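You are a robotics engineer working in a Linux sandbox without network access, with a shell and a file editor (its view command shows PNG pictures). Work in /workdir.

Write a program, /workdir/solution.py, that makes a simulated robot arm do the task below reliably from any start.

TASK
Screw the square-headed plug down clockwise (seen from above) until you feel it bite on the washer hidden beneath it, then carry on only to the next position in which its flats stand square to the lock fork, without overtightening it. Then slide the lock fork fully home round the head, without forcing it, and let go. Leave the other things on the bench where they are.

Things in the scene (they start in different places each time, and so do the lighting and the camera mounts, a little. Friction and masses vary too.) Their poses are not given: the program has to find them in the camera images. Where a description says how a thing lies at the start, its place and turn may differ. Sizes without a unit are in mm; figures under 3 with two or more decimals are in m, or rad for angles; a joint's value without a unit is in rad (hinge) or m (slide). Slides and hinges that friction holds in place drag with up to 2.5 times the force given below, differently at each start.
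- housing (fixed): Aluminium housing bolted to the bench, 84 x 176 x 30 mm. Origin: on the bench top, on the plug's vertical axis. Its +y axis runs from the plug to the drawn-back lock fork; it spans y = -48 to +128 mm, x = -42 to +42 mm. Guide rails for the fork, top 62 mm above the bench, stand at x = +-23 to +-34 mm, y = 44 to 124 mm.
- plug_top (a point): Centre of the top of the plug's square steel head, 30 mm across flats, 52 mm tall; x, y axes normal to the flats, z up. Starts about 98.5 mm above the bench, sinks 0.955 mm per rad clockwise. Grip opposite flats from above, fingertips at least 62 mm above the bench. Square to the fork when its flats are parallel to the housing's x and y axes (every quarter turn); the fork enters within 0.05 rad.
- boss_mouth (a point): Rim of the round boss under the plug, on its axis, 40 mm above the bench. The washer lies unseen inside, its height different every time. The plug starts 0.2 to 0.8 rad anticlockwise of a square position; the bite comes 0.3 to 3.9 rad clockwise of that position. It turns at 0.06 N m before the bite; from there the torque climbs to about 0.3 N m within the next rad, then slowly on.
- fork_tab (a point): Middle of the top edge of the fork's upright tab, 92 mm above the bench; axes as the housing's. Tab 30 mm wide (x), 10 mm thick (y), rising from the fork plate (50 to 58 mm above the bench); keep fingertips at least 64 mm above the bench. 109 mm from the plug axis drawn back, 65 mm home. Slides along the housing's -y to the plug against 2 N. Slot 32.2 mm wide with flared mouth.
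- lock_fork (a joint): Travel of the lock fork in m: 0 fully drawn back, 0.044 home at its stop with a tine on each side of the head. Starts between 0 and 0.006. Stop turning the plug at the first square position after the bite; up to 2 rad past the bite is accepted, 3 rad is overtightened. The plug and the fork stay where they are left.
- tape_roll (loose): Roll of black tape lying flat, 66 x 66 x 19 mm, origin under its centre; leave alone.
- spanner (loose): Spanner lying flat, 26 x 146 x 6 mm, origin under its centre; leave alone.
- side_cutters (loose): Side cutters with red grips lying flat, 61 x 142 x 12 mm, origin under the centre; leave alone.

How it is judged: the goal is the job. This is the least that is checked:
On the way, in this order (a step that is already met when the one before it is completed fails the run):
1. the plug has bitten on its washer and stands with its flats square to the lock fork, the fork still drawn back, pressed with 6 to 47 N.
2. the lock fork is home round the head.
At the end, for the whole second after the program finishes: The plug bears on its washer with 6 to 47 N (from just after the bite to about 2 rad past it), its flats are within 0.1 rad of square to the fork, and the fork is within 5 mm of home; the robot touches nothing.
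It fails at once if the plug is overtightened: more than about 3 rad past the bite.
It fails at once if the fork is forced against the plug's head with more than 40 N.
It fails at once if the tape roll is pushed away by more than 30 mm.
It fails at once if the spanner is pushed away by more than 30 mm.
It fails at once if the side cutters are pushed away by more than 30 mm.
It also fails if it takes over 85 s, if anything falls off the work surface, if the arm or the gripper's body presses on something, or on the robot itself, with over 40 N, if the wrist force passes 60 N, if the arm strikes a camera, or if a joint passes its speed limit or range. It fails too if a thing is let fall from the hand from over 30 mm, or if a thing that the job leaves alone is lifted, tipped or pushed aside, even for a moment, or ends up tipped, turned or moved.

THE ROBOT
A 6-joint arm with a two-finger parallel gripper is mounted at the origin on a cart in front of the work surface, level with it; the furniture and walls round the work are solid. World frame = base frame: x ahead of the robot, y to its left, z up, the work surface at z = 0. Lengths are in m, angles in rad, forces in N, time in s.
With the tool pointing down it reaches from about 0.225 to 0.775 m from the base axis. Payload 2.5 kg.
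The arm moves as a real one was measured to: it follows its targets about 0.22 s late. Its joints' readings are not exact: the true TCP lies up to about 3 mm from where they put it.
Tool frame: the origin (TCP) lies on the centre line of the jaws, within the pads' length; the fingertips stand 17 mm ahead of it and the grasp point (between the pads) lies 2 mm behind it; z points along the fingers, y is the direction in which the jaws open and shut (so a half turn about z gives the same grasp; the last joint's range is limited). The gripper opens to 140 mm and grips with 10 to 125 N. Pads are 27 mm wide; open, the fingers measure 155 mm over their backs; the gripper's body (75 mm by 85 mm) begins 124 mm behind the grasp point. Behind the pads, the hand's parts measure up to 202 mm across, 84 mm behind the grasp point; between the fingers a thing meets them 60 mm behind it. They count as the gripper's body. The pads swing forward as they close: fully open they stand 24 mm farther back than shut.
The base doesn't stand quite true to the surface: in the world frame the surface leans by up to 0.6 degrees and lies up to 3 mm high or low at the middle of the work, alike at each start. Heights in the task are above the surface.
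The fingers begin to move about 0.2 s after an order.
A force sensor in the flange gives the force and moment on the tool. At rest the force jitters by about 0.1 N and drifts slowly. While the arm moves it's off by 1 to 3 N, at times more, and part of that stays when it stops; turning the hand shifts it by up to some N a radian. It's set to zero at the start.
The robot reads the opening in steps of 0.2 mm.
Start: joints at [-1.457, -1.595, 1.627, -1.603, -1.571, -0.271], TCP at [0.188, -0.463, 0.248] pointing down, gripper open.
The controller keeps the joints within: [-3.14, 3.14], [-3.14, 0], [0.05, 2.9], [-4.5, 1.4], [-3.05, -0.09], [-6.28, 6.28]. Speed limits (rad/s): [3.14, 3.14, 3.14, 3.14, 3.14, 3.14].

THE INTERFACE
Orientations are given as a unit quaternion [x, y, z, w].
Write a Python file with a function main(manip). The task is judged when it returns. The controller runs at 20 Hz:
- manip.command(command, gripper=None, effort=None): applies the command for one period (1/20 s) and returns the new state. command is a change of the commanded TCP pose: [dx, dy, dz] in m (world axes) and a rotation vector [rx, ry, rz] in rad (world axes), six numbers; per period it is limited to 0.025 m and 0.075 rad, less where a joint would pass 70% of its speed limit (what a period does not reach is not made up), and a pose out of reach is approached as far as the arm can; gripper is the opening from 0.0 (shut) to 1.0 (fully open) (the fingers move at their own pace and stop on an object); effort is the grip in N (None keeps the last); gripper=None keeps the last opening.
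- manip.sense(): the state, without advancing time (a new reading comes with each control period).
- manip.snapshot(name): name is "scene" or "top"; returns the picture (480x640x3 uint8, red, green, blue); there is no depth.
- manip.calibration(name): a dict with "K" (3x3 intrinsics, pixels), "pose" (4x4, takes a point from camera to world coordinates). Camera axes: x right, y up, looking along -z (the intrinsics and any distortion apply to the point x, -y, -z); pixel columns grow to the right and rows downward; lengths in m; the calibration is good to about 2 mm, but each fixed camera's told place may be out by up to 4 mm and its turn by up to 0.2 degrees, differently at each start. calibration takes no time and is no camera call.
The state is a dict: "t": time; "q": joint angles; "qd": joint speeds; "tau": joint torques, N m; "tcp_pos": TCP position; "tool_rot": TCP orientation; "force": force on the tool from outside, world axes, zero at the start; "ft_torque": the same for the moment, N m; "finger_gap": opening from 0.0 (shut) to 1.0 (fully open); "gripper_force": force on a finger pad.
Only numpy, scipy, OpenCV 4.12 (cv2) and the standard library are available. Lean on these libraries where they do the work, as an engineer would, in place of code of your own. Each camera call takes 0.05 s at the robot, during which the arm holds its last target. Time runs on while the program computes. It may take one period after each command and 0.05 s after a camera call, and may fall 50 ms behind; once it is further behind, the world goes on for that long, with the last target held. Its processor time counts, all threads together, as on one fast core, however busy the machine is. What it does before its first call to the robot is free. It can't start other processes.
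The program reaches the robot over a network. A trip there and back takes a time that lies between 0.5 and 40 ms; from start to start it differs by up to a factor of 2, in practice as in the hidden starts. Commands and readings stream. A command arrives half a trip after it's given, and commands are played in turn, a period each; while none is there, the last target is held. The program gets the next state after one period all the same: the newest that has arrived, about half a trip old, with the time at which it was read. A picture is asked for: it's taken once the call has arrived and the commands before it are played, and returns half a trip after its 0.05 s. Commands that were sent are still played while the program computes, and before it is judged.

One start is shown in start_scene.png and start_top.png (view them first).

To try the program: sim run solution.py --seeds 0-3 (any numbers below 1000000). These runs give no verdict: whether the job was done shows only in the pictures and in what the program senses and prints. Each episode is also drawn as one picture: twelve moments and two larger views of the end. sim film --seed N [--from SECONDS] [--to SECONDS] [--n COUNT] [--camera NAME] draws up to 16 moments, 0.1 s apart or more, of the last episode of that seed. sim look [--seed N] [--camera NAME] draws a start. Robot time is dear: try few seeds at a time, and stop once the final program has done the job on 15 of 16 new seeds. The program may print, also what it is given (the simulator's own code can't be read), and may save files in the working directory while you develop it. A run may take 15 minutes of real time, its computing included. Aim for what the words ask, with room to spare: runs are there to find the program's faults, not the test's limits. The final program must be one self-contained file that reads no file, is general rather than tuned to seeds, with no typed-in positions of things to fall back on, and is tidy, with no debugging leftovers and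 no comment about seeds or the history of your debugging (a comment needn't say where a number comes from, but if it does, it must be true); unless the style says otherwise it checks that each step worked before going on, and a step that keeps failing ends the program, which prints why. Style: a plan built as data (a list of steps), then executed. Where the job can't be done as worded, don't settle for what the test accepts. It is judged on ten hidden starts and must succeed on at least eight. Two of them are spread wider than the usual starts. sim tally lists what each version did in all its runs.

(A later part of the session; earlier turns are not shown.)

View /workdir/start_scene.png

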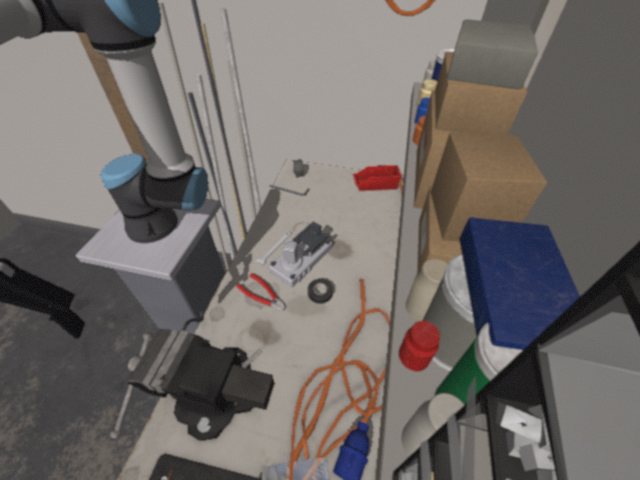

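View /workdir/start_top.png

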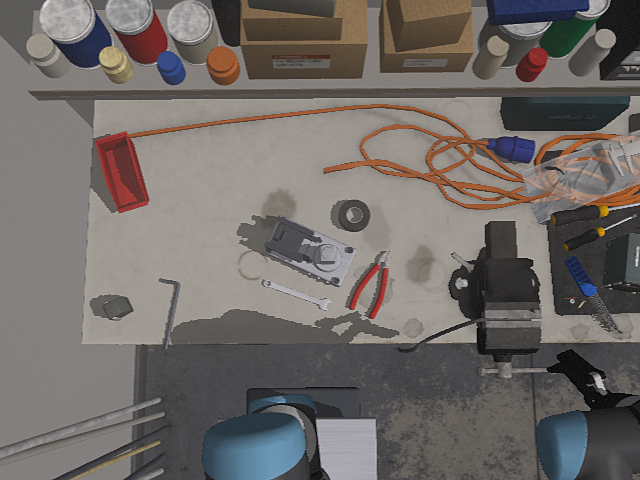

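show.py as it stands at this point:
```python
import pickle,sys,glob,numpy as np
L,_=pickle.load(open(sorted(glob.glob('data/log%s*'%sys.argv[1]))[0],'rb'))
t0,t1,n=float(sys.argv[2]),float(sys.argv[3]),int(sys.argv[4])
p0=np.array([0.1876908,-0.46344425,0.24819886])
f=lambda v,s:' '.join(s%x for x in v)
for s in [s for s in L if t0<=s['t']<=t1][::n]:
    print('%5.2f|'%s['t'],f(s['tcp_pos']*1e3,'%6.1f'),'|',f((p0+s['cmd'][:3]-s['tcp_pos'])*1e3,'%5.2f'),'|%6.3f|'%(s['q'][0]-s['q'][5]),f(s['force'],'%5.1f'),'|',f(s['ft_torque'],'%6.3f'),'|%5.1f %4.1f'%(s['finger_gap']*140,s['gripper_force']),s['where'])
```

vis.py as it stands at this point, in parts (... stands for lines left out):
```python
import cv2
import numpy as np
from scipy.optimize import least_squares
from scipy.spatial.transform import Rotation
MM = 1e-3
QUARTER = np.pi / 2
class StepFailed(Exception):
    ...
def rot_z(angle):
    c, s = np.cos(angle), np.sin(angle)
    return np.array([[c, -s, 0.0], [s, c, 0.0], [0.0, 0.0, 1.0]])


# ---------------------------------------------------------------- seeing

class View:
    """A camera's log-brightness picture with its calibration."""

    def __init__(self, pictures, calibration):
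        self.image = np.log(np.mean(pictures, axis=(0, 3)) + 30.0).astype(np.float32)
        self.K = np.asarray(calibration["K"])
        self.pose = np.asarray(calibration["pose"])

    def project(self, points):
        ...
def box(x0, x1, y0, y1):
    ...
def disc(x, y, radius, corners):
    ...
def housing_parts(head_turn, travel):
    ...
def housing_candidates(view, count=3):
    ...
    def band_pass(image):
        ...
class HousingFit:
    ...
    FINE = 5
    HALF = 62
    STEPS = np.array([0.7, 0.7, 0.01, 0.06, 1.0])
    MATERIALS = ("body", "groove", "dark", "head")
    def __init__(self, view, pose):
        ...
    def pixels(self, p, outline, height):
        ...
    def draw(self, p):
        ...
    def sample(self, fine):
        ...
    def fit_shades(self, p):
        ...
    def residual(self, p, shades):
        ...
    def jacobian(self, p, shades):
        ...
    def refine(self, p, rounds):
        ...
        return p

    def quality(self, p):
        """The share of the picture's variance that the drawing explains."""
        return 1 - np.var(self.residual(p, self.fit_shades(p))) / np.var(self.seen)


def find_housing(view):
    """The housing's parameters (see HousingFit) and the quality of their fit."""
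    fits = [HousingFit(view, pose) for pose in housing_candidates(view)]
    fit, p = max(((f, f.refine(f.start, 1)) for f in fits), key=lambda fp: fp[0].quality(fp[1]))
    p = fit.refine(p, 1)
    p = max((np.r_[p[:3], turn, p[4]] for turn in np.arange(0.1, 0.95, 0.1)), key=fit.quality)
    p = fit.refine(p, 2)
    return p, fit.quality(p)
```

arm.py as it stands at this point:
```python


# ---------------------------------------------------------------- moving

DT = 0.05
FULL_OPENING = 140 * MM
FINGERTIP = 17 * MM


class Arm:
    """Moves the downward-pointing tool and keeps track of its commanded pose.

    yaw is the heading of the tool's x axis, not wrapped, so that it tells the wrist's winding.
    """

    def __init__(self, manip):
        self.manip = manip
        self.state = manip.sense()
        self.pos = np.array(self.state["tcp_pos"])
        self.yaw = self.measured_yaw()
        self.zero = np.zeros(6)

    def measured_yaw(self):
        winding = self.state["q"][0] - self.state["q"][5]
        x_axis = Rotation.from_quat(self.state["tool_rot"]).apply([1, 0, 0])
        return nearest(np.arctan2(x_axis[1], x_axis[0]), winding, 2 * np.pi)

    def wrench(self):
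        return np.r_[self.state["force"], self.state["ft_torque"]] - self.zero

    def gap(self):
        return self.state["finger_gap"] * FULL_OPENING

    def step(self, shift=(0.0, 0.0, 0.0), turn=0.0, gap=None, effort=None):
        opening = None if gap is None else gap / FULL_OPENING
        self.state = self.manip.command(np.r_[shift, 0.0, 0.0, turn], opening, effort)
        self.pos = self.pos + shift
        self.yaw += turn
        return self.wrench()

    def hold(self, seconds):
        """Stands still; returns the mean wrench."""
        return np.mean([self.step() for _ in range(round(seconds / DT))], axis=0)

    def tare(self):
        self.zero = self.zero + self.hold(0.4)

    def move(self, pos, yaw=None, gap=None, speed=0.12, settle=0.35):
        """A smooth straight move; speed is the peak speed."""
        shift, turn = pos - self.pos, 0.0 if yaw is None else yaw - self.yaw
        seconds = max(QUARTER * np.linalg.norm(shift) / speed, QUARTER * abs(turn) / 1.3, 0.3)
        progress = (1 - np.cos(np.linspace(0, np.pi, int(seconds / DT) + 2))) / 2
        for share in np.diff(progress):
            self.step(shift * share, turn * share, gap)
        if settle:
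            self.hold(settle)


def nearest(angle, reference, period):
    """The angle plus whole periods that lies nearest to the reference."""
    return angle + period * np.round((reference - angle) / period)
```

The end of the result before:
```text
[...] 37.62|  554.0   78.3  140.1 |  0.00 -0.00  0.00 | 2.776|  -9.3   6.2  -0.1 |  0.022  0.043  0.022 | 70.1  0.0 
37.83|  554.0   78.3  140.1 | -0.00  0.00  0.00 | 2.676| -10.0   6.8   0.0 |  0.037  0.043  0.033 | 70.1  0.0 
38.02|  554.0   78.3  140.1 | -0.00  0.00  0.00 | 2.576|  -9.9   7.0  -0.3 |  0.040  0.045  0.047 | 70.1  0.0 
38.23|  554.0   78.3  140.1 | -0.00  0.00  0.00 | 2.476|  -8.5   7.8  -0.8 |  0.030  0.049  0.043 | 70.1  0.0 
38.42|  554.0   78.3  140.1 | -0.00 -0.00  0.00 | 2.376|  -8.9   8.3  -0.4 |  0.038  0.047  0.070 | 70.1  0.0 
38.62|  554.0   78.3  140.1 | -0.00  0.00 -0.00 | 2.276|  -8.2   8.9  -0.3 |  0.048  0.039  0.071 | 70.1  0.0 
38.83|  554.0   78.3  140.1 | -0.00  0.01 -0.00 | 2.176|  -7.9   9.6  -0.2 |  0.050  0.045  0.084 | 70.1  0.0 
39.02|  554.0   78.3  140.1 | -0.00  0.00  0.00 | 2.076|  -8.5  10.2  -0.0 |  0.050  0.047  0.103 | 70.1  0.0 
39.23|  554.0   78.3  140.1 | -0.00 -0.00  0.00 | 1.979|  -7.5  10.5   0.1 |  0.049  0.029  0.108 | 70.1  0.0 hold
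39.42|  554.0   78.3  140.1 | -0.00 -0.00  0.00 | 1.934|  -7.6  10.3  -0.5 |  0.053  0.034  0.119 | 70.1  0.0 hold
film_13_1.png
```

```bash
cd /workdir; python3 - <<'E'
import pickle,glob,numpy as np
L,_=pickle.load(open(glob.glob('data/log000*')[0],'rb'))
y=np.array([s['q'][0]-s['q'][5] for s in L]);t=np.array([s['t'] for s in L]);W=np.array([np.r_[s['force'],s['ft_torque']] for s in L])
m=(t>31.7)|(t<0.3)
B=np.c_[y*0+1,np.cos(y),np.sin(y)];c=np.linalg.lstsq(B[m],W[m],rcond=None)[0];R=W-B@c
print(c.round(3),R[m].std(0).round(3))
k=(t>22)&(t<29.6);print(np.c_[y[k],R[k,5]][::5].round(3).tolist())
E
cat > head.py <<'E'
"""Screw the plug down to the first square position past its bite, then slide the lock fork home.

The top camera finds the housing; the plug's axis, the bite and the fork's stop are found by feel.
"""
from collections import namedtuple

E
python3 - <<'E'
s=open('/workdir/vis.py').read()
i=s.index('def find_housing')
s=s[:i]+'''def find_housing(view, rough_poses, head_turns):
    """Fits the housing from the best of the rough poses, the given turns of the head and any travel."""
    fits = [HousingFit(view, pose) for pose in rough_poses]
    starts = [max((np.r_[f.start[:4], travel] for travel in range(3, 45, 8)), key=f.quality) for f in fits]
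    fit, p = max(((f, f.refine(p, 1)) for f, p in zip(fits, starts)), key=lambda fp: fp[0].quality(fp[1]))
    p = fit.refine(p, 1)
    p = max((np.r_[p[:3], turn, p[4]] for turn in head_turns), key=fit.quality)
    p = fit.refine(p, 2)
    return Sighting(np.array([p[0], p[1], 0.0]) * MM, p[2], p[3], p[4] * MM, fit.quality(p))
'''
s=s.replace('''seeing

class View''','''seeing

Sighting = namedtuple("Sighting", "origin yaw head_turn travel quality")


class View''')
s=s.replace('''def rot_z''','''def require(condition, reason):
    if not condition:
        raise StepFailed(reason)


def nearest(angle, reference, period):
    """The angle plus whole periods that lies nearest to the reference."""
    return angle + period * np.round((reference - angle) / period)


def rot_z''',1)
open('/workdir/vis.py','w').write(s)
E
cat > arm.py <<'E'


# ---------------------------------------------------------------- moving and feeling

DT = 0.05
UP = np.array([0.0, 0.0, 1.0])
FULL_OPENING = 140 * MM
FINGERTIP = 17 * MM       # ahead of the TCP
SENSOR_TO_PADS = 0.32     # m, the lever through which a side force shows as a moment
YIELD = 0.2 * MM          # m/s per N when giving way to a force
BUMP = 15.0               # N, stops a move that should be free


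def harmonics(yaw):
    return np.array([1.0, np.cos(yaw), np.sin(yaw)])


def smooth_shares(seconds):
    """The share of a move to make in each period, starting and stopping gently."""
    return np.diff(-np.cos(np.linspace(0, np.pi, int(max(seconds, 0.3) / DT) + 2))) / 2


class Arm:
    """Moves the downward-pointing tool and keeps track of its commanded pose.

    yaw is the heading of the tool's x axis, not wrapped, so that it tells the wrist's winding.
    """

    def __init__(self, manip):
        self.manip = manip
        self.state = manip.sense()
        self.pos = self.measured_pos()
        self.yaw = self.measured_yaw()
        self.offset = np.zeros((3, 6))  # the sensor's reading in free air, per harmonic of yaw

    def measured_pos(self):
        return np.array(self.state["tcp_pos"])

    def measured_yaw(self):
        winding = self.state["q"][0] - self.state["q"][5]
        x_axis = Rotation.from_quat(self.state["tool_rot"]).apply([1, 0, 0])
        return nearest(np.arctan2(x_axis[1], x_axis[0]), winding, 2 * np.pi)

    def gap(self):
        return self.state["finger_gap"] * FULL_OPENING

    def wrench(self):
        return np.r_[self.state["force"], self.state["ft_torque"]] - harmonics(self.measured_yaw()) @ self.offset

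    def force(self):
        """The force on the pads; sideways it is taken from the moments, which are less noisy."""
        w = self.wrench()
        return np.array([-w[4] / SENSOR_TO_PADS, w[3] / SENSOR_TO_PADS, w[2]])

    def torque(self):
        """The moment about the vertical; positive when a clockwise turn is resisted."""
        return self.wrench()[5]

    def step(self, shift=(0.0, 0.0, 0.0), turn=0.0, gap=None, effort=None):
        opening = None if gap is None else gap / FULL_OPENING
        self.state = self.manip.command(np.r_[shift, 0.0, 0.0, turn], opening, effort)
        self.pos = self.pos + shift
        self.yaw += turn

    def give(self):
        """One period's shift that relieves the force on the pads."""
        return np.clip(self.force(), -25, 25) * YIELD * DT

    def hold(self, seconds):
        """Stands still; returns the mean wrench."""
        readings = []
        for _ in range(round(seconds / DT)):
            self.step()
            readings.append(self.wrench())
        return np.mean(readings, axis=0)

    def tare(self):
        self.offset[0] += self.hold(0.3)

    def move(self, pos, yaw=None, gap=None, speed=0.12, settle=0.35, guarded=True):
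        """A straight free move at the given peak speed; returns the (yaw, wrench) readings."""
        shift, turn = pos - self.pos, 0.0 if yaw is None else yaw - self.yaw
        readings, before = [], self.force()
        for share in smooth_shares(QUARTER * max(np.linalg.norm(shift) / speed, abs(turn) / 1.4)):
            self.step(shift * share, turn * share, gap)
            readings.append((self.measured_yaw(), self.wrench()))
            if guarded and np.linalg.norm(self.force()) > BUMP + np.linalg.norm(before):
                self.step(np.clip(self.measured_pos() - self.pos, -14 * MM, 14 * MM))
                raise StepFailed("the hand met something on its way")
        if settle:
            self.hold(settle)
        return readings

    def grip(self, width, effort):
        """Closes lightly on a fixed thing, gives way until it is midway between the jaws, then grips."""
        self.tare()
        across, calm = rot_z(self.yaw)[:, 1], 0
        for _ in range(round(7.0 / DT)):
            self.step(across * (self.give() @ across), gap=0.0, effort=10.0)
            centred = self.state["gripper_force"] > 5 and abs(self.force() @ across) < 1.0
            calm = calm + 1 if centred and abs(self.gap() - width) < 2 * MM else 0
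            if calm == 5:
                break
        else:
            raise StepFailed(f"no centred grip: the jaws stand at {self.gap() / MM:.1f} mm, not {width / MM:.0f}")
        self.step(effort=effort)
        self.hold(0.3)

    def release(self, gap):
        for _ in range(round(2.0 / DT)):
            if abs(self.gap() - gap) < 2 * MM:
                return
            self.step(gap=gap)
        raise StepFailed("the jaws did not open")


# ---------------------------------------------------------------- the job

HEAD_WIDTH, HEAD_OPENING, HEAD_GRIP = 30 * MM, 70 * MM, 45.0
TAB_THICKNESS, TAB_OPENING, TAB_GRIP = 10 * MM, 36 * MM, 20.0
TRAVEL_HEIGHT = 0.25                  # of the TCP, over the clutter on the bench
CLEAR_HEIGHT = 120 * MM + FINGERTIP   # of the TCP, fingertips over the head and the tab
GRIP_HEIGHT = 76 * MM + FINGERTIP     # of the TCP, on the head or the tab
PITCH = 0.955 * MM                    # per rad
FREE_TURN = 0.45                      # rad from the start within which there is no bite
BITE_RISE = 0.08                      # N m over the free-running torque
TORQUE_LIMIT = 1.0                    # N m
SQUARE_TOLERANCE = 0.012              # rad
TAB_BACK, TAB_HOME = 109 * MM, 65 * MM
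FORK_PUSH = 11.0                      # N, at which the fork counts as stopped


class Job:
    """The steps of the plan and what they find out. Each raises StepFailed or returns a note."""

    def __init__(self, manip):
        self.manip = manip
        self.arm = Arm(manip)
        self.parking = self.arm.pos.copy()
        self.seen = None          # the housing in the first picture
        self.axis = None          # the plug's axis at bench level
        self.start_yaw = None     # the hand's yaw on the unturned plug
        self.square_yaw = None    # the hand's yaw at the latest square position

    def look(self):
        return View([self.manip.snapshot("top") for _ in range(2)], self.manip.calibration("top"))

    def fork_direction(self):
        return rot_z(self.seen.yaw)[:, 1]

    def tab_distance(self):
        return (self.arm.measured_pos() - self.axis) @ self.fork_direction()

    def first_grip_yaw(self):
        """On the flats as seen, with the wrist wound so as to leave room for the whole turn."""
        return nearest(self.seen.yaw + self.seen.head_turn, 1.0, QUARTER)

    def rise(self):
        if self.arm.pos[2] < CLEAR_HEIGHT - MM:
            self.arm.move(np.r_[self.arm.pos[:2], CLEAR_HEIGHT], settle=0.1)

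    def straddle(self, spot, yaw, opening):
        """Brings the open jaws down round a spot from above."""
        self.arm.release(opening)
        self.rise()
        self.arm.move(spot + CLEAR_HEIGHT * UP, yaw, speed=0.2, settle=0.1)
        self.arm.move(spot + GRIP_HEIGHT * UP, speed=0.06)

    def screw(self, yaw, rate=0.7):
        """Turns the held plug, following its thread; returns the (yaw, torque) readings."""
        arm, readings = self.arm, []
        turn = yaw - arm.yaw
        for share in np.r_[smooth_shares(QUARTER * abs(turn) / rate), np.zeros(6)]:
            arm.step(arm.give() + turn * share * PITCH * UP, turn * share)
            readings.append((arm.measured_yaw(), arm.torque()))
            require(arm.torque() < TORQUE_LIMIT, "the plug is too hard to turn")
            require(abs(arm.gap() - HEAD_WIDTH) < 3.5 * MM, "the head slipped in the jaws")
        return np.array(readings)

    def locate_housing(self):
        view = self.look()
        self.seen = find_housing(view, housing_candidates(view), np.arange(0.1, 0.95, 0.1))
        require(self.seen.quality > 0.55, f"nothing looks like the housing (fit {self.seen.quality:.2f})")
        require(self.seen.travel < 12 * MM, "the fork is not drawn back")
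        self.axis = self.seen.origin
        return (f"at ({self.axis[0]:.4f}, {self.axis[1]:.4f}), yaw {self.seen.yaw:.3f}, "
                f"head {self.seen.head_turn:.2f} rad off square, fit {self.seen.quality:.2f}")

    def approach(self):
        self.arm.move(self.axis + TRAVEL_HEIGHT * UP, self.first_grip_yaw() - 4.5, HEAD_OPENING,
                      speed=0.35, guarded=False)
        require(np.linalg.norm(self.arm.measured_pos() - self.arm.pos) < 10 * MM, "the housing is out of reach")

    def learn_sensor_offset(self):
        """Winds the wrist up in free air and fits how the sensor's zero shifts with its turn."""
        arm = self.arm
        arm.move(arm.pos, self.first_grip_yaw() - 4.5, settle=0, guarded=False)
        yaws, wrenches = zip(*arm.move(arm.pos, self.first_grip_yaw(), settle=0, guarded=False))
        basis = np.array([harmonics(yaw) for yaw in yaws])
        change = np.linalg.lstsq(basis, np.array(wrenches), rcond=None)[0]
        arm.offset += change
        scatter = np.std((wrenches - basis @ change)[:, 5])
        require(scatter < BITE_RISE / 3, f"the torque reading scatters by {scatter:.3f} N m")
        return f"torque scatter {scatter:.3f} N m"

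    def grip_plug(self):
        """Centres the hand on one pair of flats, then on the other, and keeps hold."""
        arm = self.arm
        self.straddle(self.axis, self.first_grip_yaw(), HEAD_OPENING)
        arm.grip(HEAD_WIDTH, 10.0)
        arm.release(HEAD_OPENING)
        arm.move(arm.pos, arm.yaw + QUARTER)
        arm.grip(HEAD_WIDTH, HEAD_GRIP)
        self.start_yaw = arm.yaw
        miss = np.linalg.norm((arm.measured_pos() - self.axis)[:2])
        return f"axis {miss / MM:.1f} mm from where it was seen"

    def screw_past_bite(self):
        """Turns from one square position to the next until the torque on arriving shows the bite."""
        self.square_yaw = nearest(self.seen.yaw, self.start_yaw - 0.5, QUARTER)
        readings = np.empty((0, 2))
        for _ in range(4):
            self.square_yaw -= QUARTER
            readings = np.vstack([readings, self.screw(self.square_yaw)])
            turned, torque = self.start_yaw - readings[:, 0], readings[:, 1]
            to_go = turned[-1] - turned
            free = np.median(torque[(turned > 0.15) & (turned < FREE_TURN)])
            arriving = np.median(torque[(to_go > 0.01) & (to_go < 0.08)])
            if arriving > free + BITE_RISE:
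                past = to_go[(torque < free + 0.02) & (to_go > 0.01)][-1]
                return (f"turned {turned[-1]:.2f} rad, {past:.2f} past the bite; "
                        f"torque {free:.2f} -> {arriving:.2f} N m")
        raise StepFailed("no bite was felt")

    def square_head(self):
        """Makes up for the give of the pads: the head's true turn is the hand's at zero torque."""
        arm = self.arm
        for _ in range(4):
            loaded = arm.yaw
            while arm.torque() > 0.02:
                require(arm.yaw < loaded + 0.15, "the torque does not relax")
                arm.step(arm.give(), 0.05 * DT)
            short = arm.measured_yaw() - self.square_yaw
            if abs(short) < SQUARE_TOLERANCE:
                self.axis = arm.measured_pos() * [1, 1, 0]
                return f"{short:+.3f} rad from square"
            self.screw(loaded - short, rate=0.2)
        raise StepFailed(f"the head stays {short:+.3f} rad from square")

    def let_go(self, opening):
        self.arm.release(opening)
        self.rise()

    def grip_tab(self):
        spot = self.axis + (TAB_BACK - self.seen.travel) * self.fork_direction()
        self.straddle(spot, nearest(self.seen.yaw, self.arm.yaw + 0.5, np.pi), TAB_OPENING)
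        self.arm.grip(TAB_THICKNESS, TAB_GRIP)
        return f"tab {self.tab_distance() / MM:.1f} mm from the axis"

    def slide_fork(self):
        """Slides the fork until it stops, slowly near home, then takes the push off again."""
        arm, back, peak = self.arm, self.fork_direction(), 0.0
        while arm.force() @ back < FORK_PUSH:
            to_go = (arm.pos - self.axis) @ back - TAB_HOME
            require(to_go > -10 * MM, "the fork's stop was not felt")
            speed = 8 * MM if to_go > 1.5 * MM else 2.5 * MM
            give = arm.give()
            arm.step(give - back * (give @ back + speed * DT))
        to_go = self.tab_distance() - TAB_HOME
        for _ in range(round(0.7 / DT)):
            peak = max(peak, arm.force() @ back)
            arm.step(arm.give())
        require(to_go < 2 * MM, f"the fork stopped {to_go / MM:.1f} mm short of home")
        return f"stop felt {to_go / MM:+.1f} mm from nominal home, peak push {peak:.0f} N"

    def withdraw(self):
        self.arm.move(np.r_[self.arm.pos[:2], TRAVEL_HEIGHT], speed=0.25, settle=0, guarded=False)
        self.arm.move(self.parking, speed=0.4, guarded=False)
        require(np.linalg.norm(self.arm.measured_pos() - self.parking) < 20 * MM, "the arm did not get clear")

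    def inspect(self):
        end = find_housing(self.look(), [np.r_[self.seen.origin[:2], self.seen.yaw]], np.arange(-0.7, 0.8, 0.1))
        note = f"fork travel {end.travel / MM:.1f} mm, head {end.head_turn:+.2f} rad from square"
        require(abs(end.travel - (TAB_BACK - TAB_HOME)) < 4 * MM and abs(end.head_turn) < 0.15, note)
        return note


Step = namedtuple("Step", "name action arguments tries")

PLAN = [
    Step("locate the housing", Job.locate_housing, (), 3),
    Step("move over the plug", Job.approach, (), 2),
    Step("learn the sensor's offset", Job.learn_sensor_offset, (), 2),
    Step("grip the plug", Job.grip_plug, (), 2),
    Step("screw down past the bite", Job.screw_past_bite, (), 1),
    Step("square the head", Job.square_head, (), 1),
    Step("let go of the plug", Job.let_go, (HEAD_OPENING,), 2),
    Step("grip the fork's tab", Job.grip_tab, (), 2),
    Step("slide the fork home", Job.slide_fork, (), 3),
    Step("let go of the tab", Job.let_go, (TAB_OPENING,), 2),
    Step("withdraw", Job.withdraw, (), 2),
    Step("inspect", Job.inspect, (), 2),
]


def run_step(job, step):
    """Tries a step as often as it allows; returns whether it worked."""
    for _ in range(step.tries):
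        try:
            note = step.action(job, *step.arguments)
        except StepFailed as reason:
            print(f"{job.arm.state['t']:5.1f} s  {step.name} FAILED: {reason}")
        else:
            if note:
                print(f"{job.arm.state['t']:5.1f} s  {step.name}: {note}")
            return True
    return False


def main(manip):
    cv2.setNumThreads(1)
    job = Job(manip)
    for step in PLAN:
        if not run_step(job, step):
            print(f"Stopped: could not {step.name}.")
            job.arm.step(gap=min(job.arm.gap() + 25 * MM, FULL_OPENING))
            job.arm.hold(0.6)
            return
    print("Done.")
E
cat head.py vis.py arm.py > solution.py; cat solution.py logwrap.py > exp.py; sim run exp.py --seeds 1-2
```

```text
[[-3.703  5.292 -0.258  0.03   0.018  0.057]
 [ 5.945  1.668 -0.068  0.011 -0.026  0.067]
 [-1.577  6.109  0.036  0.029  0.01   0.082]] [0.349 0.371 0.359 0.005 0.006 0.006]
[[2.647, -0.059], [2.625, 0.071], [2.523, 0.066], [2.401, 0.057], [2.276, 0.069], [2.151, 0.077], [2.026, 0.07], [1.901, 0.066], [1.776, 0.074], [1.651, 0.067], [1.526, 0.071], [1.401, 0.07], [1.276, 0.065], [1.151, 0.077], [1.026, 0.07], [0.901, 0.071], [0.776, 0.058], [0.651, 0.07], [0.526, 0.071], [0.401, 0.072], [0.276, 0.076], [0.151, 0.084], [0.026, 0.094], [-0.099, 0.13], [-0.224, 0.188], [-0.349, 0.236], [-0.474, 0.319], [-0.56, 0.32], [-0.576, 0.274], [-0.578, 0.289], [-0.578, 0.288]]
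seed 1: ran (52.58 s, 1.27 s of it while the program computed)
  peaks (forces smoothed over 0.04 s; joint_speed as a share of its limit): {'wrist_N': 22.39, 'joint_speed': 0.64}
  printed:
      0.0 s  locate the housing: at (0.5484, 0.0817), yaw 0.448, head 0.63 rad off square, fit 0.81
      9.6 s  learn the sensor's offset: torque scatter 0.006 N m
     20.8 s  grip the plug: axis 5.3 mm from where it was seen
     29.9 s  screw down past the bite: turned 3.77 rad, 1.33 past the bite; torque 0.06 -> 0.64 N m
     32.5 s  square the head: +0.005 rad from square
     39.0 s  grip the fork's tab: tab 104.4 mm from the axis
     45.7 s  slide the fork home: stop felt +0.2 mm from nominal home, peak push 13 N
     50.6 s  inspect: fork travel 44.1 mm, head +0.10 rad from square
    Done.
    data/log001_8736.pkl
seed 2: ran (53.12 s, 1.14 s of it while the program computed)
  peaks (forces smoothed over 0.04 s; joint_speed as a share of its limit): {'wrist_N': 15.49, 'joint_speed': 0.61}
  printed:
      0.0 s  locate the housing: at (0.4879, 0.0021), yaw -0.412, head 0.40 rad off square, fit 0.73
      9.2 s  learn the sensor's offset: torque scatter 0.006 N m
     18.8 s  grip the plug: axis 1.7 mm from where it was seen
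     31.2 s  screw down past the bite: turned 5.11 rad, 1.56 past the bite; torque 0.07 -> 0.65 N m
     33.1 s  square the head: -0.002 rad from square
     39.3 s  grip the fork's tab: tab 107.3 mm from the axis
     46.8 s  slide the fork home: stop felt -0.8 mm from nominal home, peak push 13 N
     51.4 s  inspect: fork travel 44.1 mm, head -0.01 rad from square
    Done.
    data/log002_3378.pkl
seed 1 drawn, picture: /workdir/pics/film_15_1.png
seed 2 drawn, picture: /workdir/pics/film_15_2.png
2 run
```

View /workdir/pics/film_15_1.png

```bash
cd /workdir; cat > plot.py <<'E'
import pickle,glob,numpy as np,cv2,sys
from solution import *
fs=sorted(glob.glob('data/log*'))[int(sys.argv[1]):]
ims=[];ends=[]
for f in fs:
    L,S=pickle.load(open(f,'rb'))
    v=View([S[0][1]],S[0][2]);h=find_housing(v,housing_candidates(v),np.arange(.1,.95,.1))
    y=np.array([s['q'][0]-s['q'][5] for s in L]);W=np.array([np.r_[s['force'],s['ft_torque']] for s in L])
    w=lambda n:np.array([n in s['where'] for s in L])
    m=w('learn');B=np.c_[y*0+1,np.cos(y),np.sin(y)];R=W-B@np.linalg.lstsq(B[m],W[m],rcond=None)[0]
    k=w('screw_past')|w('square_head');y0=nearest(h.yaw,y[k][0]-.5,QUARTER)
    im=np.full((300,1200,3),255,'uint8');X=lambda a:(a+1)*200;Y=lambda t:280-t*300
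    for t in np.arange(0,1,.1):cv2.line(im,(0,int(Y(t))),(1200,int(Y(t))),(220,)*3)
    for a in range(4):cv2.line(im,(int(X(a*QUARTER)),0),(int(X(a*QUARTER)),300),(0,160,0))
    for val,c in((R[k,5],(0,0,255)),(np.hypot(R[k,3],R[k,4])/.32/10,(255,0,0))):
        cv2.polylines(im,[np.int32(np.c_[X(y0-y[k]),Y(val)])],False,c)
    u,vv=v.project(h.origin+rot_z(h.yaw)@[0,.02,.06]).astype(int)
    ims.append(np.hstack([im,cv2.resize(S[-1][1][vv-30:vv+30,u-45:u+45,::-1],None,fx=5,fy=5,interpolation=cv2.INTER_CUBIC)]))
cv2.imwrite('t.png',np.vstack(ims))
E
python3 plot.py 1; python3 show.py 001 29 47 4
```

View /workdir/t.png

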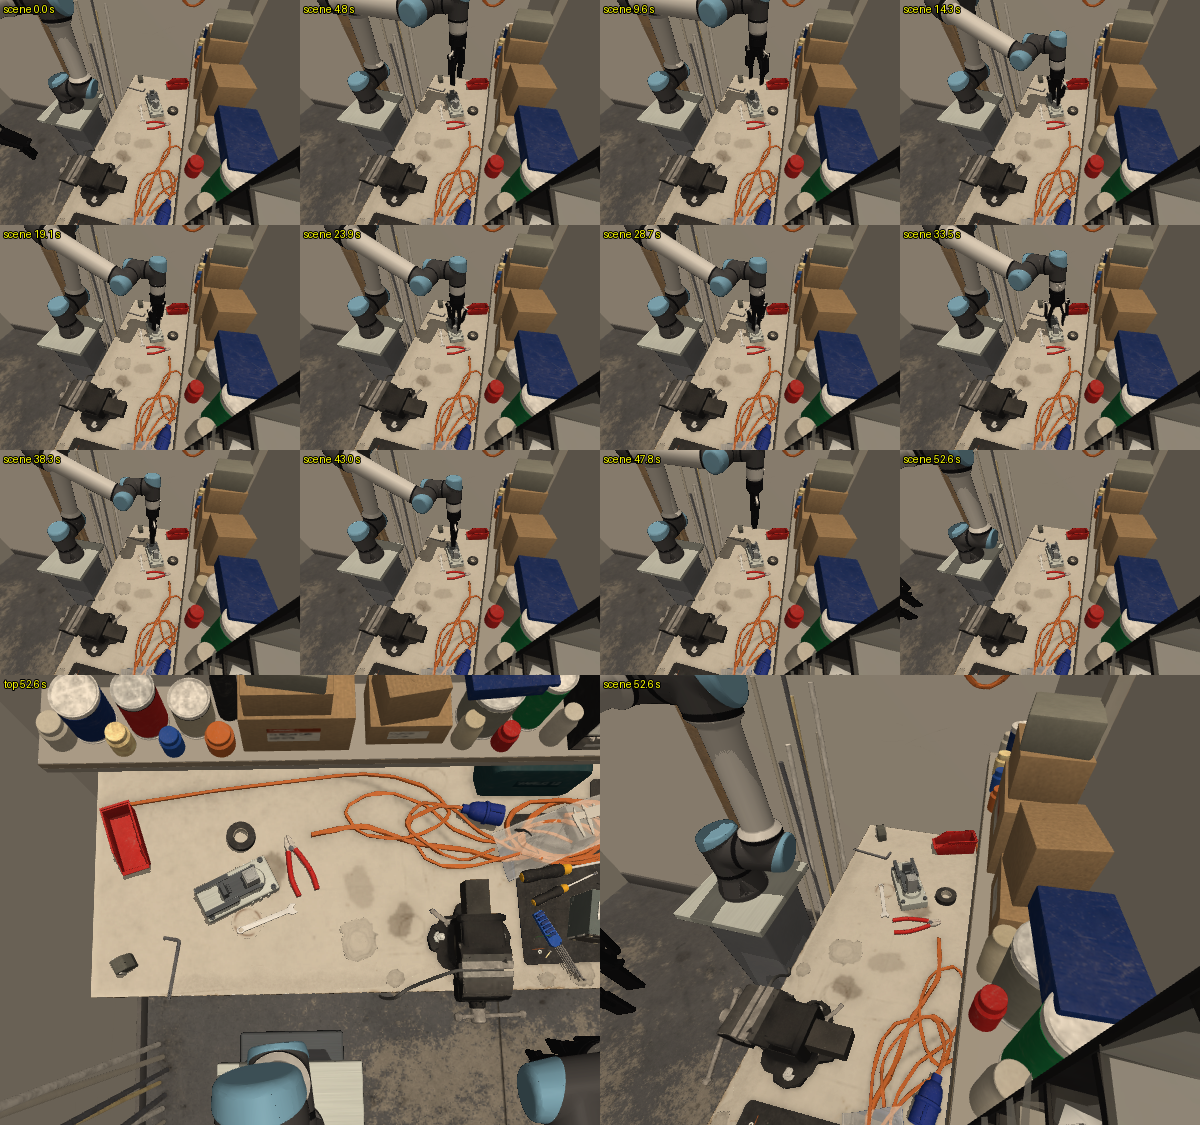

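```text
29.02|  553.0   77.0   90.1 | -0.01  0.13 -0.08 |-0.903|   1.7  -0.5   1.4 | -0.555  0.399  0.668 | 28.1 47.7 run_step/screw_past_bite/screw
29.22|  552.9   77.0   90.0 | -0.01  0.10 -0.05 |-0.988|   0.5  -0.8   0.9 | -0.482  0.362  0.706 | 28.1 47.7 run_step/screw_past_bite/screw
29.42|  552.9   77.0   90.0 | -0.00  0.07 -0.02 |-1.054|   0.9  -0.9   0.7 | -0.394  0.313  0.707 | 28.1 47.7 run_step/screw_past_bite/screw
29.62|  552.8   77.0   89.9 | -0.01  0.05  0.02 |-1.097|   1.0  -1.0   0.6 | -0.298  0.237  0.644 | 28.1 47.7 run_step/screw_past_bite/screw
29.82|  552.8   76.9   89.9 | -0.01  0.04  0.03 |-1.116|   0.9  -1.0  -0.1 | -0.203  0.093  0.541 | 28.1 47.6 run_step/screw_past_bite/screw
30.02|  552.8   76.9   89.9 | -0.01  0.03  0.01 |-1.121|   1.0  -0.8  -0.3 | -0.145  0.022  0.536 | 28.1 47.6 run_step/square_head
30.22|  552.8   76.9   89.9 | -0.01  0.02 -0.01 |-1.118|   1.2  -0.2  -0.0 | -0.069 -0.002  0.380 | 28.1 47.6 run_step/square_head
30.42|  552.8   76.9   89.9 | -0.02  0.02 -0.02 |-1.110|   1.6   0.4   0.2 | -0.005  0.024  0.201 | 28.1 47.6 run_step/square_head
30.62|  552.8   76.9   89.9 | -0.03  0.02 -0.02 |-1.100|   1.6   0.3   0.7 |  0.053  0.030  0.073 | 28.1 47.6 run_step/square_head
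30.82|  552.8   76.9   89.9 | -0.05  0.04 -0.04 |-1.090|   1.6   0.4   0.6 |  0.071  0.021 -0.077 | 28.1 47.6 run_step/square_head/screw
31.02|  552.8   76.9   89.9 | -0.05  0.04 -0.06 |-1.090|   1.5   0.2   0.7 |  0.064  0.048  0.057 | 28.1 47.6 run_step/square_head/screw
31.22|  552.8   76.9   89.9 | -0.04  0.03 -0.06 |-1.113|   0.9   0.0   1.4 | -0.029  0.144  0.468 | 28.1 47.7 run_step/square_head/screw
31.42|  552.8   76.9   89.9 | -0.03  0.02 -0.01 |-1.138|   1.1  -0.7   1.5 | -0.091  0.169  0.600 | 28.1 47.7 run_step/square_head/screw
31.62|  552.8   76.9   89.9 | -0.04  0.02  0.02 |-1.147|   0.8  -0.6   0.6 | -0.082  0.057  0.612 | 28.1 47.7 run_step/square_head
31.82|  552.8   76.9   89.9 | -0.03  0.01  0.01 |-1.146|   0.9  -0.6   0.5 | -0.072 -0.041  0.524 | 28.1 47.6 run_step/square_head
32.02|  552.8   76.9   89.9 | -0.03  0.01 -0.00 |-1.139|   1.3   0.1   0.1 | -0.004 -0.085  0.302 | 28.1 47.5 run_step/square_head
32.22|  552.8   76.9   89.9 | -0.03  0.02 -0.02 |-1.130|   0.9  -0.2   0.4 |  0.037 -0.069  0.167 | 28.1 47.6 run_step/square_head
32.42|  552.8   76.9   89.9 | -0.04  0.02 -0.03 |-1.120|   1.0   0.3   0.8 |  0.065 -0.022  0.031 | 28.1 47.6 run_step/square_head
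32.62|  552.8   76.9   89.9 | -0.05  0.02 -0.03 |-1.110|   0.8   0.2   0.7 |  0.093 -0.028 -0.114 | 28.1 47.6 run_step/let_go/release
32.82|  552.8   76.9   89.8 |  0.00  0.01  0.04 |-1.106|   0.4   0.9   0.5 |  0.003 -0.006  0.005 | 52.5  0.0 run_step/let_go/release
33.02|  552.8   76.9   89.9 |  0.00 -0.00  2.71 |-1.105|   0.2   0.4   0.6 | -0.001 -0.009  0.002 | 70.1  0.0 run_step/let_go/rise/move
33.22|  552.7   76.9   92.5 |  0.10 -0.01 18.07 |-1.105|   0.3   0.6  -0.1 | -0.003 -0.007  0.012 | 70.1  0.0 run_step/let_go/rise/move
33.42|  552.8   76.9  106.3 | -0.03  0.01 24.75 |-1.105|   0.2   1.0  -1.2 |  0.019  0.003  0.013 | 70.1  0.0 run_step/let_go/rise/move
33.62|  553.0   76.9  124.9 | -0.23  0.02 12.08 |-1.105|   0.7   0.8   0.1 |  0.018 -0.004  0.010 | 70.1  0.0 run_step/let_go/rise/move/hold
33.82|  552.9   76.9  134.5 | -0.15  0.01  2.50 |-1.105|   0.6   0.9  -0.3 |  0.015  0.007  0.007 | 70.1  0.0 run_step/grip_tab/straddle/release
34.02|  552.8   76.9  136.6 | -0.03  0.00  0.43 |-1.105|   0.6   0.4  -0.7 |  0.010  0.000  0.004 | 45.6  0.0 run_step/grip_tab/straddle/release
34.22|  552.8   76.9  136.9 | -0.81  1.66  0.07 |-1.104|   0.6   0.3  -0.5 |  0.002 -0.005  0.013 | 36.0  0.0 run_step/grip_tab/straddle/move
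34.42|  552.0   78.4  137.0 | -3.59  7.48  0.03 |-1.079|   0.4   0.7  -0.6 | -0.020 -0.004  0.005 | 36.0  0.0 run_step/grip_tab/straddle/move
34.62|  549.2   84.3  137.0 | -6.61 13.71  0.02 |-0.982|   1.4   0.8   0.8 | -0.029 -0.028  0.031 | 36.0  0.0 run_step/grip_tab/straddle/move
34.82|  544.1   95.0  137.0 | -8.92 18.43  0.01 |-0.805|   2.2   1.3  -0.0 | -0.015 -0.027  0.047 | 36.0  0.0 run_step/grip_tab/straddle/move
35.02|  537.3  109.3  137.0 | -10.13 20.84 -0.00 |-0.569|   2.0   1.8   0.1 |  0.005 -0.017  0.057 | 36.0  0.0 run_step/grip_tab/straddle/move
35.22|  529.5  125.5  137.0 | -10.05 20.60 -0.01 |-0.302|   2.4   3.8   0.1 |  0.020 -0.019  0.090 | 36.0  0.0 run_step/grip_tab/straddle/move
35.42|  521.9  141.5  137.0 | -8.67 17.75 -0.01 |-0.038|   3.5   7.7   0.6 |  0.043 -0.024  0.112 | 36.0  0.0 run_step/grip_tab/straddle/move
35.62|  515.2  155.2  137.0 | -6.18 12.64 -0.01 | 0.188|   2.4   7.6   0.2 |  0.070  0.002  0.132 | 36.0  0.0 run_step/grip_tab/straddle/move
35.82|  510.5  164.9  137.0 | -2.90  5.92 -0.01 | 0.349|   1.9   8.7  -0.1 |  0.069  0.005  0.154 | 36.0  0.0 run_step/grip_tab/straddle/move
36.02|  508.3  169.5  137.0 | -0.65  1.32 -0.76 | 0.425|   1.2   8.9   0.1 |  0.061 -0.003  0.141 | 36.0  0.0 run_step/grip_tab/straddle/move
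36.22|  507.8  170.6  136.2 | -0.15  0.23 -5.69 | 0.444|   0.9   9.4   0.1 |  0.053 -0.007  0.154 | 36.0  0.0 run_step/grip_tab/straddle/move
36.42|  507.7  170.8  131.8 | -0.08  0.03 -11.08 | 0.448|   1.6   8.6   0.3 |  0.046 -0.023  0.146 | 36.0  0.0 run_step/grip_tab/straddle/move
36.62|  507.7  170.8  123.2 | -0.08  0.00 -13.89 | 0.448|   0.9   9.3   0.3 |  0.051 -0.017  0.153 | 36.0  0.0 run_step/grip_tab/straddle/move
36.82|  507.7  170.8  112.5 | -0.07 -0.00 -13.05 | 0.448|   0.8   9.3  -0.2 |  0.061 -0.011  0.152 | 36.0  0.0 run_step/grip_tab/straddle/move
37.02|  507.7  170.8  102.5 | -0.02  0.00 -8.71 | 0.448|   1.5   9.0   0.6 |  0.046 -0.017  0.146 | 36.0  0.0 run_step/grip_tab/straddle/move
37.22|  507.6  170.8   95.8 |  0.02 -0.00 -2.81 | 0.448|   1.3   9.1  -0.2 |  0.058 -0.014  0.149 | 36.0  0.0 run_step/grip_tab/straddle/move/hold
37.42|  507.6  170.8   93.5 |  0.02  0.01 -0.53 | 0.448|   1.4   9.8   0.2 |  0.051 -0.004  0.157 | 36.0  0.0 run_step/grip_tab/straddle/move/hold
37.62|  507.6  170.8   93.1 |  0.00 -0.00 -0.09 | 0.448|   1.5   9.6   0.2 |  0.051 -0.012  0.157 | 36.0  0.0 run_step/grip_tab/grip/tare/hold
37.82|  507.6  170.8   93.0 |  0.00  0.00 -0.01 | 0.448|   1.3   9.5  -0.1 |  0.053 -0.012  0.155 | 36.0  0.0 run_step/grip_tab/grip
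38.02|  507.6  170.8   93.0 | -0.00  0.00 -0.00 | 0.448|   1.5   9.4   0.1 |  0.048 -0.015  0.158 | 35.0  0.0 run_step/grip_tab/grip
38.22|  507.6  170.9   93.0 |  0.03 -0.12 -0.05 | 0.449|   0.4  10.3   1.4 |  0.311  0.247  0.382 |  9.5 12.4 run_step/grip_tab/grip
38.42|  507.6  170.9   93.0 |  0.01 -0.08 -0.05 | 0.449|   0.7  10.2   1.5 |  0.285  0.227  0.377 |  9.5 12.4 run_step/grip_tab/grip
38.62|  507.6  170.9   93.1 | -0.00 -0.06 -0.05 | 0.449|   0.7  10.2   1.3 |  0.226  0.201  0.375 |  9.5 12.4 run_step/grip_tab/grip
38.82|  507.6  170.9   93.1 | -0.01 -0.06 -0.09 | 0.449|   0.5   9.7   2.2 |  0.161  0.265  0.483 |  8.8 23.0 run_step/grip_tab/grip/hold
39.02|  507.6  170.9   93.1 |  0.16 -0.43 -0.07 | 0.449|   0.6   9.8   1.9 |  0.151  0.260  0.476 |  8.8 23.0 run_step/slide_fork
39.22|  507.7  170.8   93.1 |  0.76 -1.72  0.00 | 0.449|  -0.9  11.9   2.7 |  0.772  0.620  0.475 |  8.8 23.0 run_step/slide_fork
39.42|  508.0  170.0   93.1 |  1.08 -2.42  0.10 | 0.449|  -1.6  13.8   2.2 |  1.457  0.807  0.463 |  8.8 22.9 run_step/slide_fork
39.62|  508.6  168.7   93.1 |  1.14 -2.51  0.14 | 0.449|  -0.2  14.1   0.7 |  1.588  0.550  0.465 |  8.8 22.8 run_step/slide_fork
39.82|  509.3  167.3   93.1 |  1.19 -2.52  0.14 | 0.449|  -0.6  14.7  -0.5 |  1.657  0.410  0.468 |  8.8 22.7 run_step/slide_fork
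40.02|  510.0  165.8   93.1 |  1.21 -2.51  0.11 | 0.449|  -0.4  14.3  -1.1 |  1.649  0.434  0.467 |  8.8 22.7 run_step/slide_fork
40.22|  510.7  164.4   93.1 |  1.23 -2.51  0.09 | 0.449|  -0.8  14.6  -0.1 |  1.605  0.539  0.463 |  8.8 22.7 run_step/slide_fork
40.42|  511.4  162.9   93.1 |  1.23 -2.50  0.10 | 0.449|  -1.3  14.5   0.2 |  1.555  0.626  0.469 |  8.8 22.7 run_step/slide_fork
40.62|  512.1  161.5   93.1 |  1.23 -2.50  0.12 | 0.449|  -0.8  14.3   0.4 |  1.540  0.672  0.470 |  8.8 22.7 run_step/slide_fork
40.82|  512.8  160.1   93.1 |  1.23 -2.50  0.13 | 0.449|  -0.9  14.3   0.2 |  1.533  0.681  0.468 |  8.8 22.7 run_step/slide_fork
41.02|  513.5  158.6   93.1 |  1.23 -2.50  0.14 | 0.449|  -0.9  14.4   0.3 |  1.550  0.658  0.461 |  8.8 22.7 run_step/slide_fork
41.22|  514.2  157.2   93.1 |  1.23 -2.50  0.14 | 0.449|  -0.4  14.0  -0.2 |  1.542  0.640  0.465 |  8.8 22.7 run_step/slide_fork
41.42|  514.9  155.7   93.1 |  1.24 -2.50  0.16 | 0.449|  -1.4  14.1   0.3 |  1.545  0.638  0.465 |  8.8 22.7 run_step/slide_fork
41.62|  515.6  154.3   93.1 |  1.25 -2.50  0.18 | 0.449|  -1.2  14.4  -0.4 |  1.542  0.635  0.468 |  8.8 22.7 run_step/slide_fork
41.82|  516.3  152.9   93.1 |  1.26 -2.51  0.17 | 0.449|  -1.3  13.8   0.1 |  1.545  0.622  0.465 |  8.8 22.7 run_step/slide_fork
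42.02|  517.0  151.4   93.1 |  1.26 -2.50  0.17 | 0.449|  -1.2  14.5  -0.4 |  1.542  0.631  0.468 |  8.8 22.7 run_step/slide_fork
42.22|  517.7  150.0   93.0 |  1.26 -2.50  0.16 | 0.449|  -1.2  14.2  -0.3 |  1.536  0.658  0.465 |  8.8 22.7 run_step/slide_fork
42.42|  518.4  148.6   93.0 |  1.26 -2.50  0.16 | 0.449|  -1.3  14.3  -0.3 |  1.523  0.675  0.474 |  8.8 22.7 run_step/slide_fork
42.62|  519.1  147.1   93.0 |  1.26 -2.50  0.15 | 0.449|  -1.4  14.3  -0.4 |  1.526  0.694  0.475 |  8.8 22.7 run_step/slide_fork
42.82|  519.8  145.7   93.0 |  1.25 -2.50  0.14 | 0.449|  -1.4  13.7  -0.5 |  1.512  0.714  0.462 |  8.8 22.7 run_step/slide_fork
43.02|  520.5  144.2   93.0 |  1.25 -2.50  0.13 | 0.449|  -1.7  13.9   0.0 |  1.506  0.724  0.459 |  8.8 22.7 run_step/slide_fork
43.22|  521.2  142.8   93.0 |  1.24 -2.50  0.14 | 0.449|  -1.7  14.3   0.2 |  1.496  0.738  0.462 |  8.8 22.7 run_step/slide_fork
43.42|  521.9  141.3   93.0 |  1.24 -2.50  0.15 | 0.449|  -1.1  14.0  -0.1 |  1.506  0.729  0.465 |  8.8 22.7 run_step/slide_fork
43.62|  522.6  139.9   93.0 |  1.24 -2.50  0.15 | 0.449|  -0.9  14.1  -0.2 |  1.523  0.693  0.466 |  8.8 22.7 run_step/slide_fork
43.82|  523.3  138.5   93.0 |  1.00 -2.01  0.14 | 0.449|  -0.4  13.9  -0.2 |  1.526  0.677  0.465 |  8.8 22.7 run_step/slide_fork
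44.02|  523.8  137.4   93.0 |  0.69 -1.39  0.14 | 0.449|  -1.0  13.8   0.5 |  1.511  0.680  0.461 |  8.8 22.7 run_step/slide_fork
44.22|  524.1  136.8   93.0 |  0.63 -1.25  0.16 | 0.449|  -0.9  13.6   0.3 |  1.513  0.683  0.469 |  8.8 22.7 run_step/slide_fork
44.42|  524.3  136.3   92.9 |  0.63 -1.23  0.17 | 0.449|  -1.1  14.1  -0.1 |  1.520  0.657  0.466 |  8.8 22.7 run_step/slide_fork
44.62|  524.5  135.9   92.9 |  0.63 -1.24  0.16 | 0.449|  -1.4  14.3   0.0 |  1.723  0.799  0.454 |  8.8 22.8 run_step/slide_fork
44.82|  524.6  135.8   92.9 |  0.78 -1.58  0.17 | 0.449|  -3.0  16.5   1.0 |  2.488  1.366  0.449 |  8.8 22.9 run_step/slide_fork
45.02|  524.6  135.7   92.9 |  0.91 -1.93  0.23 | 0.450|  -4.4  19.0   2.6 |  3.273  1.843  0.439 |  8.8 23.0 run_step/slide_fork
45.22|  524.7  135.6   93.0 |  0.63 -1.41  0.31 | 0.450|  -5.3  20.7   2.5 |  3.842  2.048  0.430 |  8.8 23.0 run_step/slide_fork
45.42|  524.6  135.7   93.0 |  0.46 -1.06  0.35 | 0.450|  -3.2  19.9   0.2 |  3.573  1.507  0.423 |  8.8 22.7 run_step/slide_fork
45.62|  524.5  135.8   93.0 |  0.36 -0.74  0.30 | 0.449|  -1.5  17.8  -2.0 |  2.859  0.846  0.442 |  8.8 22.5 run_step/slide_fork
45.82|  524.5  135.9   93.0 |  0.36 -0.68  0.26 | 0.449|  -0.2  15.2  -2.3 |  2.156  0.492  0.449 |  8.8 22.5 run_step/let_go/release
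46.02|  524.7  135.4   93.1 |  0.13 -0.17  0.13 | 0.449|   1.0   8.9  -0.5 |  0.020 -0.028  0.153 | 20.8  0.0 run_step/let_go/release
46.22|  524.9  135.2   93.3 | -0.00  0.01  2.93 | 0.448|   0.6   9.6  -0.4 |  0.055  0.009  0.157 | 36.0  0.0 run_step/let_go/rise/move
46.42|  524.7  135.2   96.1 |  0.10  0.01 18.99 | 0.448|   0.7  10.0  -0.9 |  0.049 -0.004  0.150 | 36.0  0.0 run_step/let_go/rise/move
46.62|  524.9  135.2  110.6 | -0.06  0.01 23.51 | 0.448|   0.8   8.8  -0.5 |  0.050 -0.006  0.146 | 36.0  0.0 run_step/let_go/rise/move
46.82|  525.1  135.2  128.1 | -0.24  0.00  8.91 | 0.448|   1.3   9.1   0.1 |  0.048 -0.001  0.147 | 36.0  0.0 run_step/let_go/rise/move/hold
```

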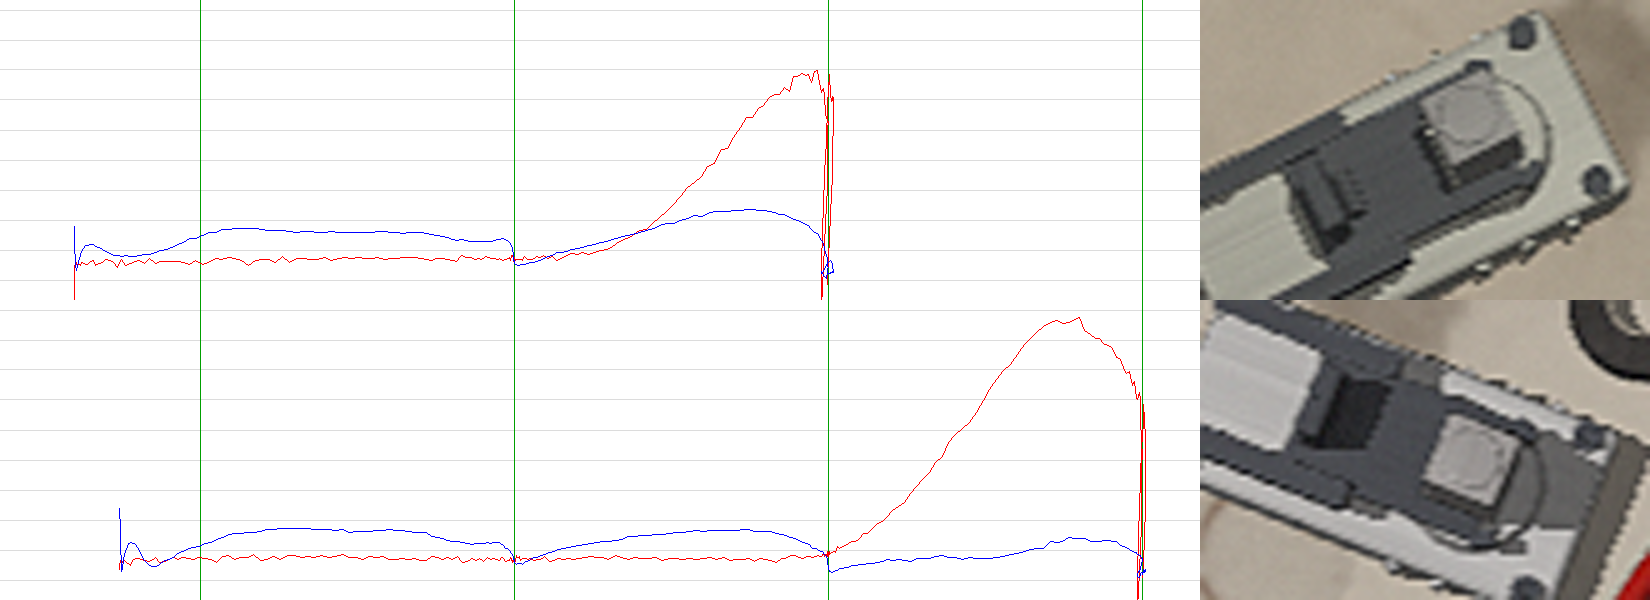

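```bash
cd /workdir; cat > e2.py <<'E'
def screw_past_slow(self):
    sq=nearest(self.seen.yaw, self.start_yaw - 0.5, QUARTER)
    self.screw(sq-1.3); a=self.arm; R=[]
    while a.yaw>sq-4.2:
        a.step(a.give()-0.005*PITCH*UP,-0.005); R.append((sq-a.measured_yaw(),a.torque()))
    R=np.array(R); print(R[:len(R)//16*16].reshape(-1,16,2).mean(1).round(3).tolist())
PLAN=PLAN[:4]+[Step('slow',screw_past_slow,(),1),PLAN[6]]
E
cat solution.py e2.py logwrap.py > exp.py; sim run exp.py --seeds 1; python3 plot.py 1
```

View /workdir/t.png

```text
seed 1: ran (57.06 s, 0.81 s of it while the program computed)
  peaks (forces smoothed over 0.04 s; joint_speed as a share of its limit): {'wrist_N': 22.39, 'joint_speed': 0.64}
  printed:
      0.0 s  locate the housing: at (0.5484, 0.0817), yaw 0.448, head 0.63 rad off square, fit 0.81
      9.6 s  learn the sensor's offset: torque scatter 0.006 N m
     20.8 s  grip the plug: axis 5.3 mm from where it was seen
    [[1.321, 0.072], [1.397, 0.069], [1.477, 0.07], [1.557, 0.066], [1.637, 0.072], [1.717, 0.069], [1.797, 0.078], [1.877, 0.072], [1.957, 0.083], [2.037, 0.092], [2.117, 0.114], [2.197, 0.135], [2.277, 0.165], [2.357, 0.194], [2.437, 0.231], [2.517, 0.275], [2.597, 0.31], [2.676, 0.336], [2.756, 0.388], [2.836, 0.419], [2.916, 0.454], [2.996, 0.517], [3.076, 0.563], [3.156, 0.59], [3.236, 0.597], [3.316, 0.587], [3.396, 0.575], [3.476, 0.586], [3.556, 0.582], [3.636, 0.573], [3.716, 0.609], [3.796, 0.589], [3.876, 0.594], [3.956, 0.619], [4.036, 0.579], [4.116, 0.588]]
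    Done.
    data/log003_8736.pkl
seed 1 drawn, picture: /workdir/pics/film_16_1.png
1 run
```

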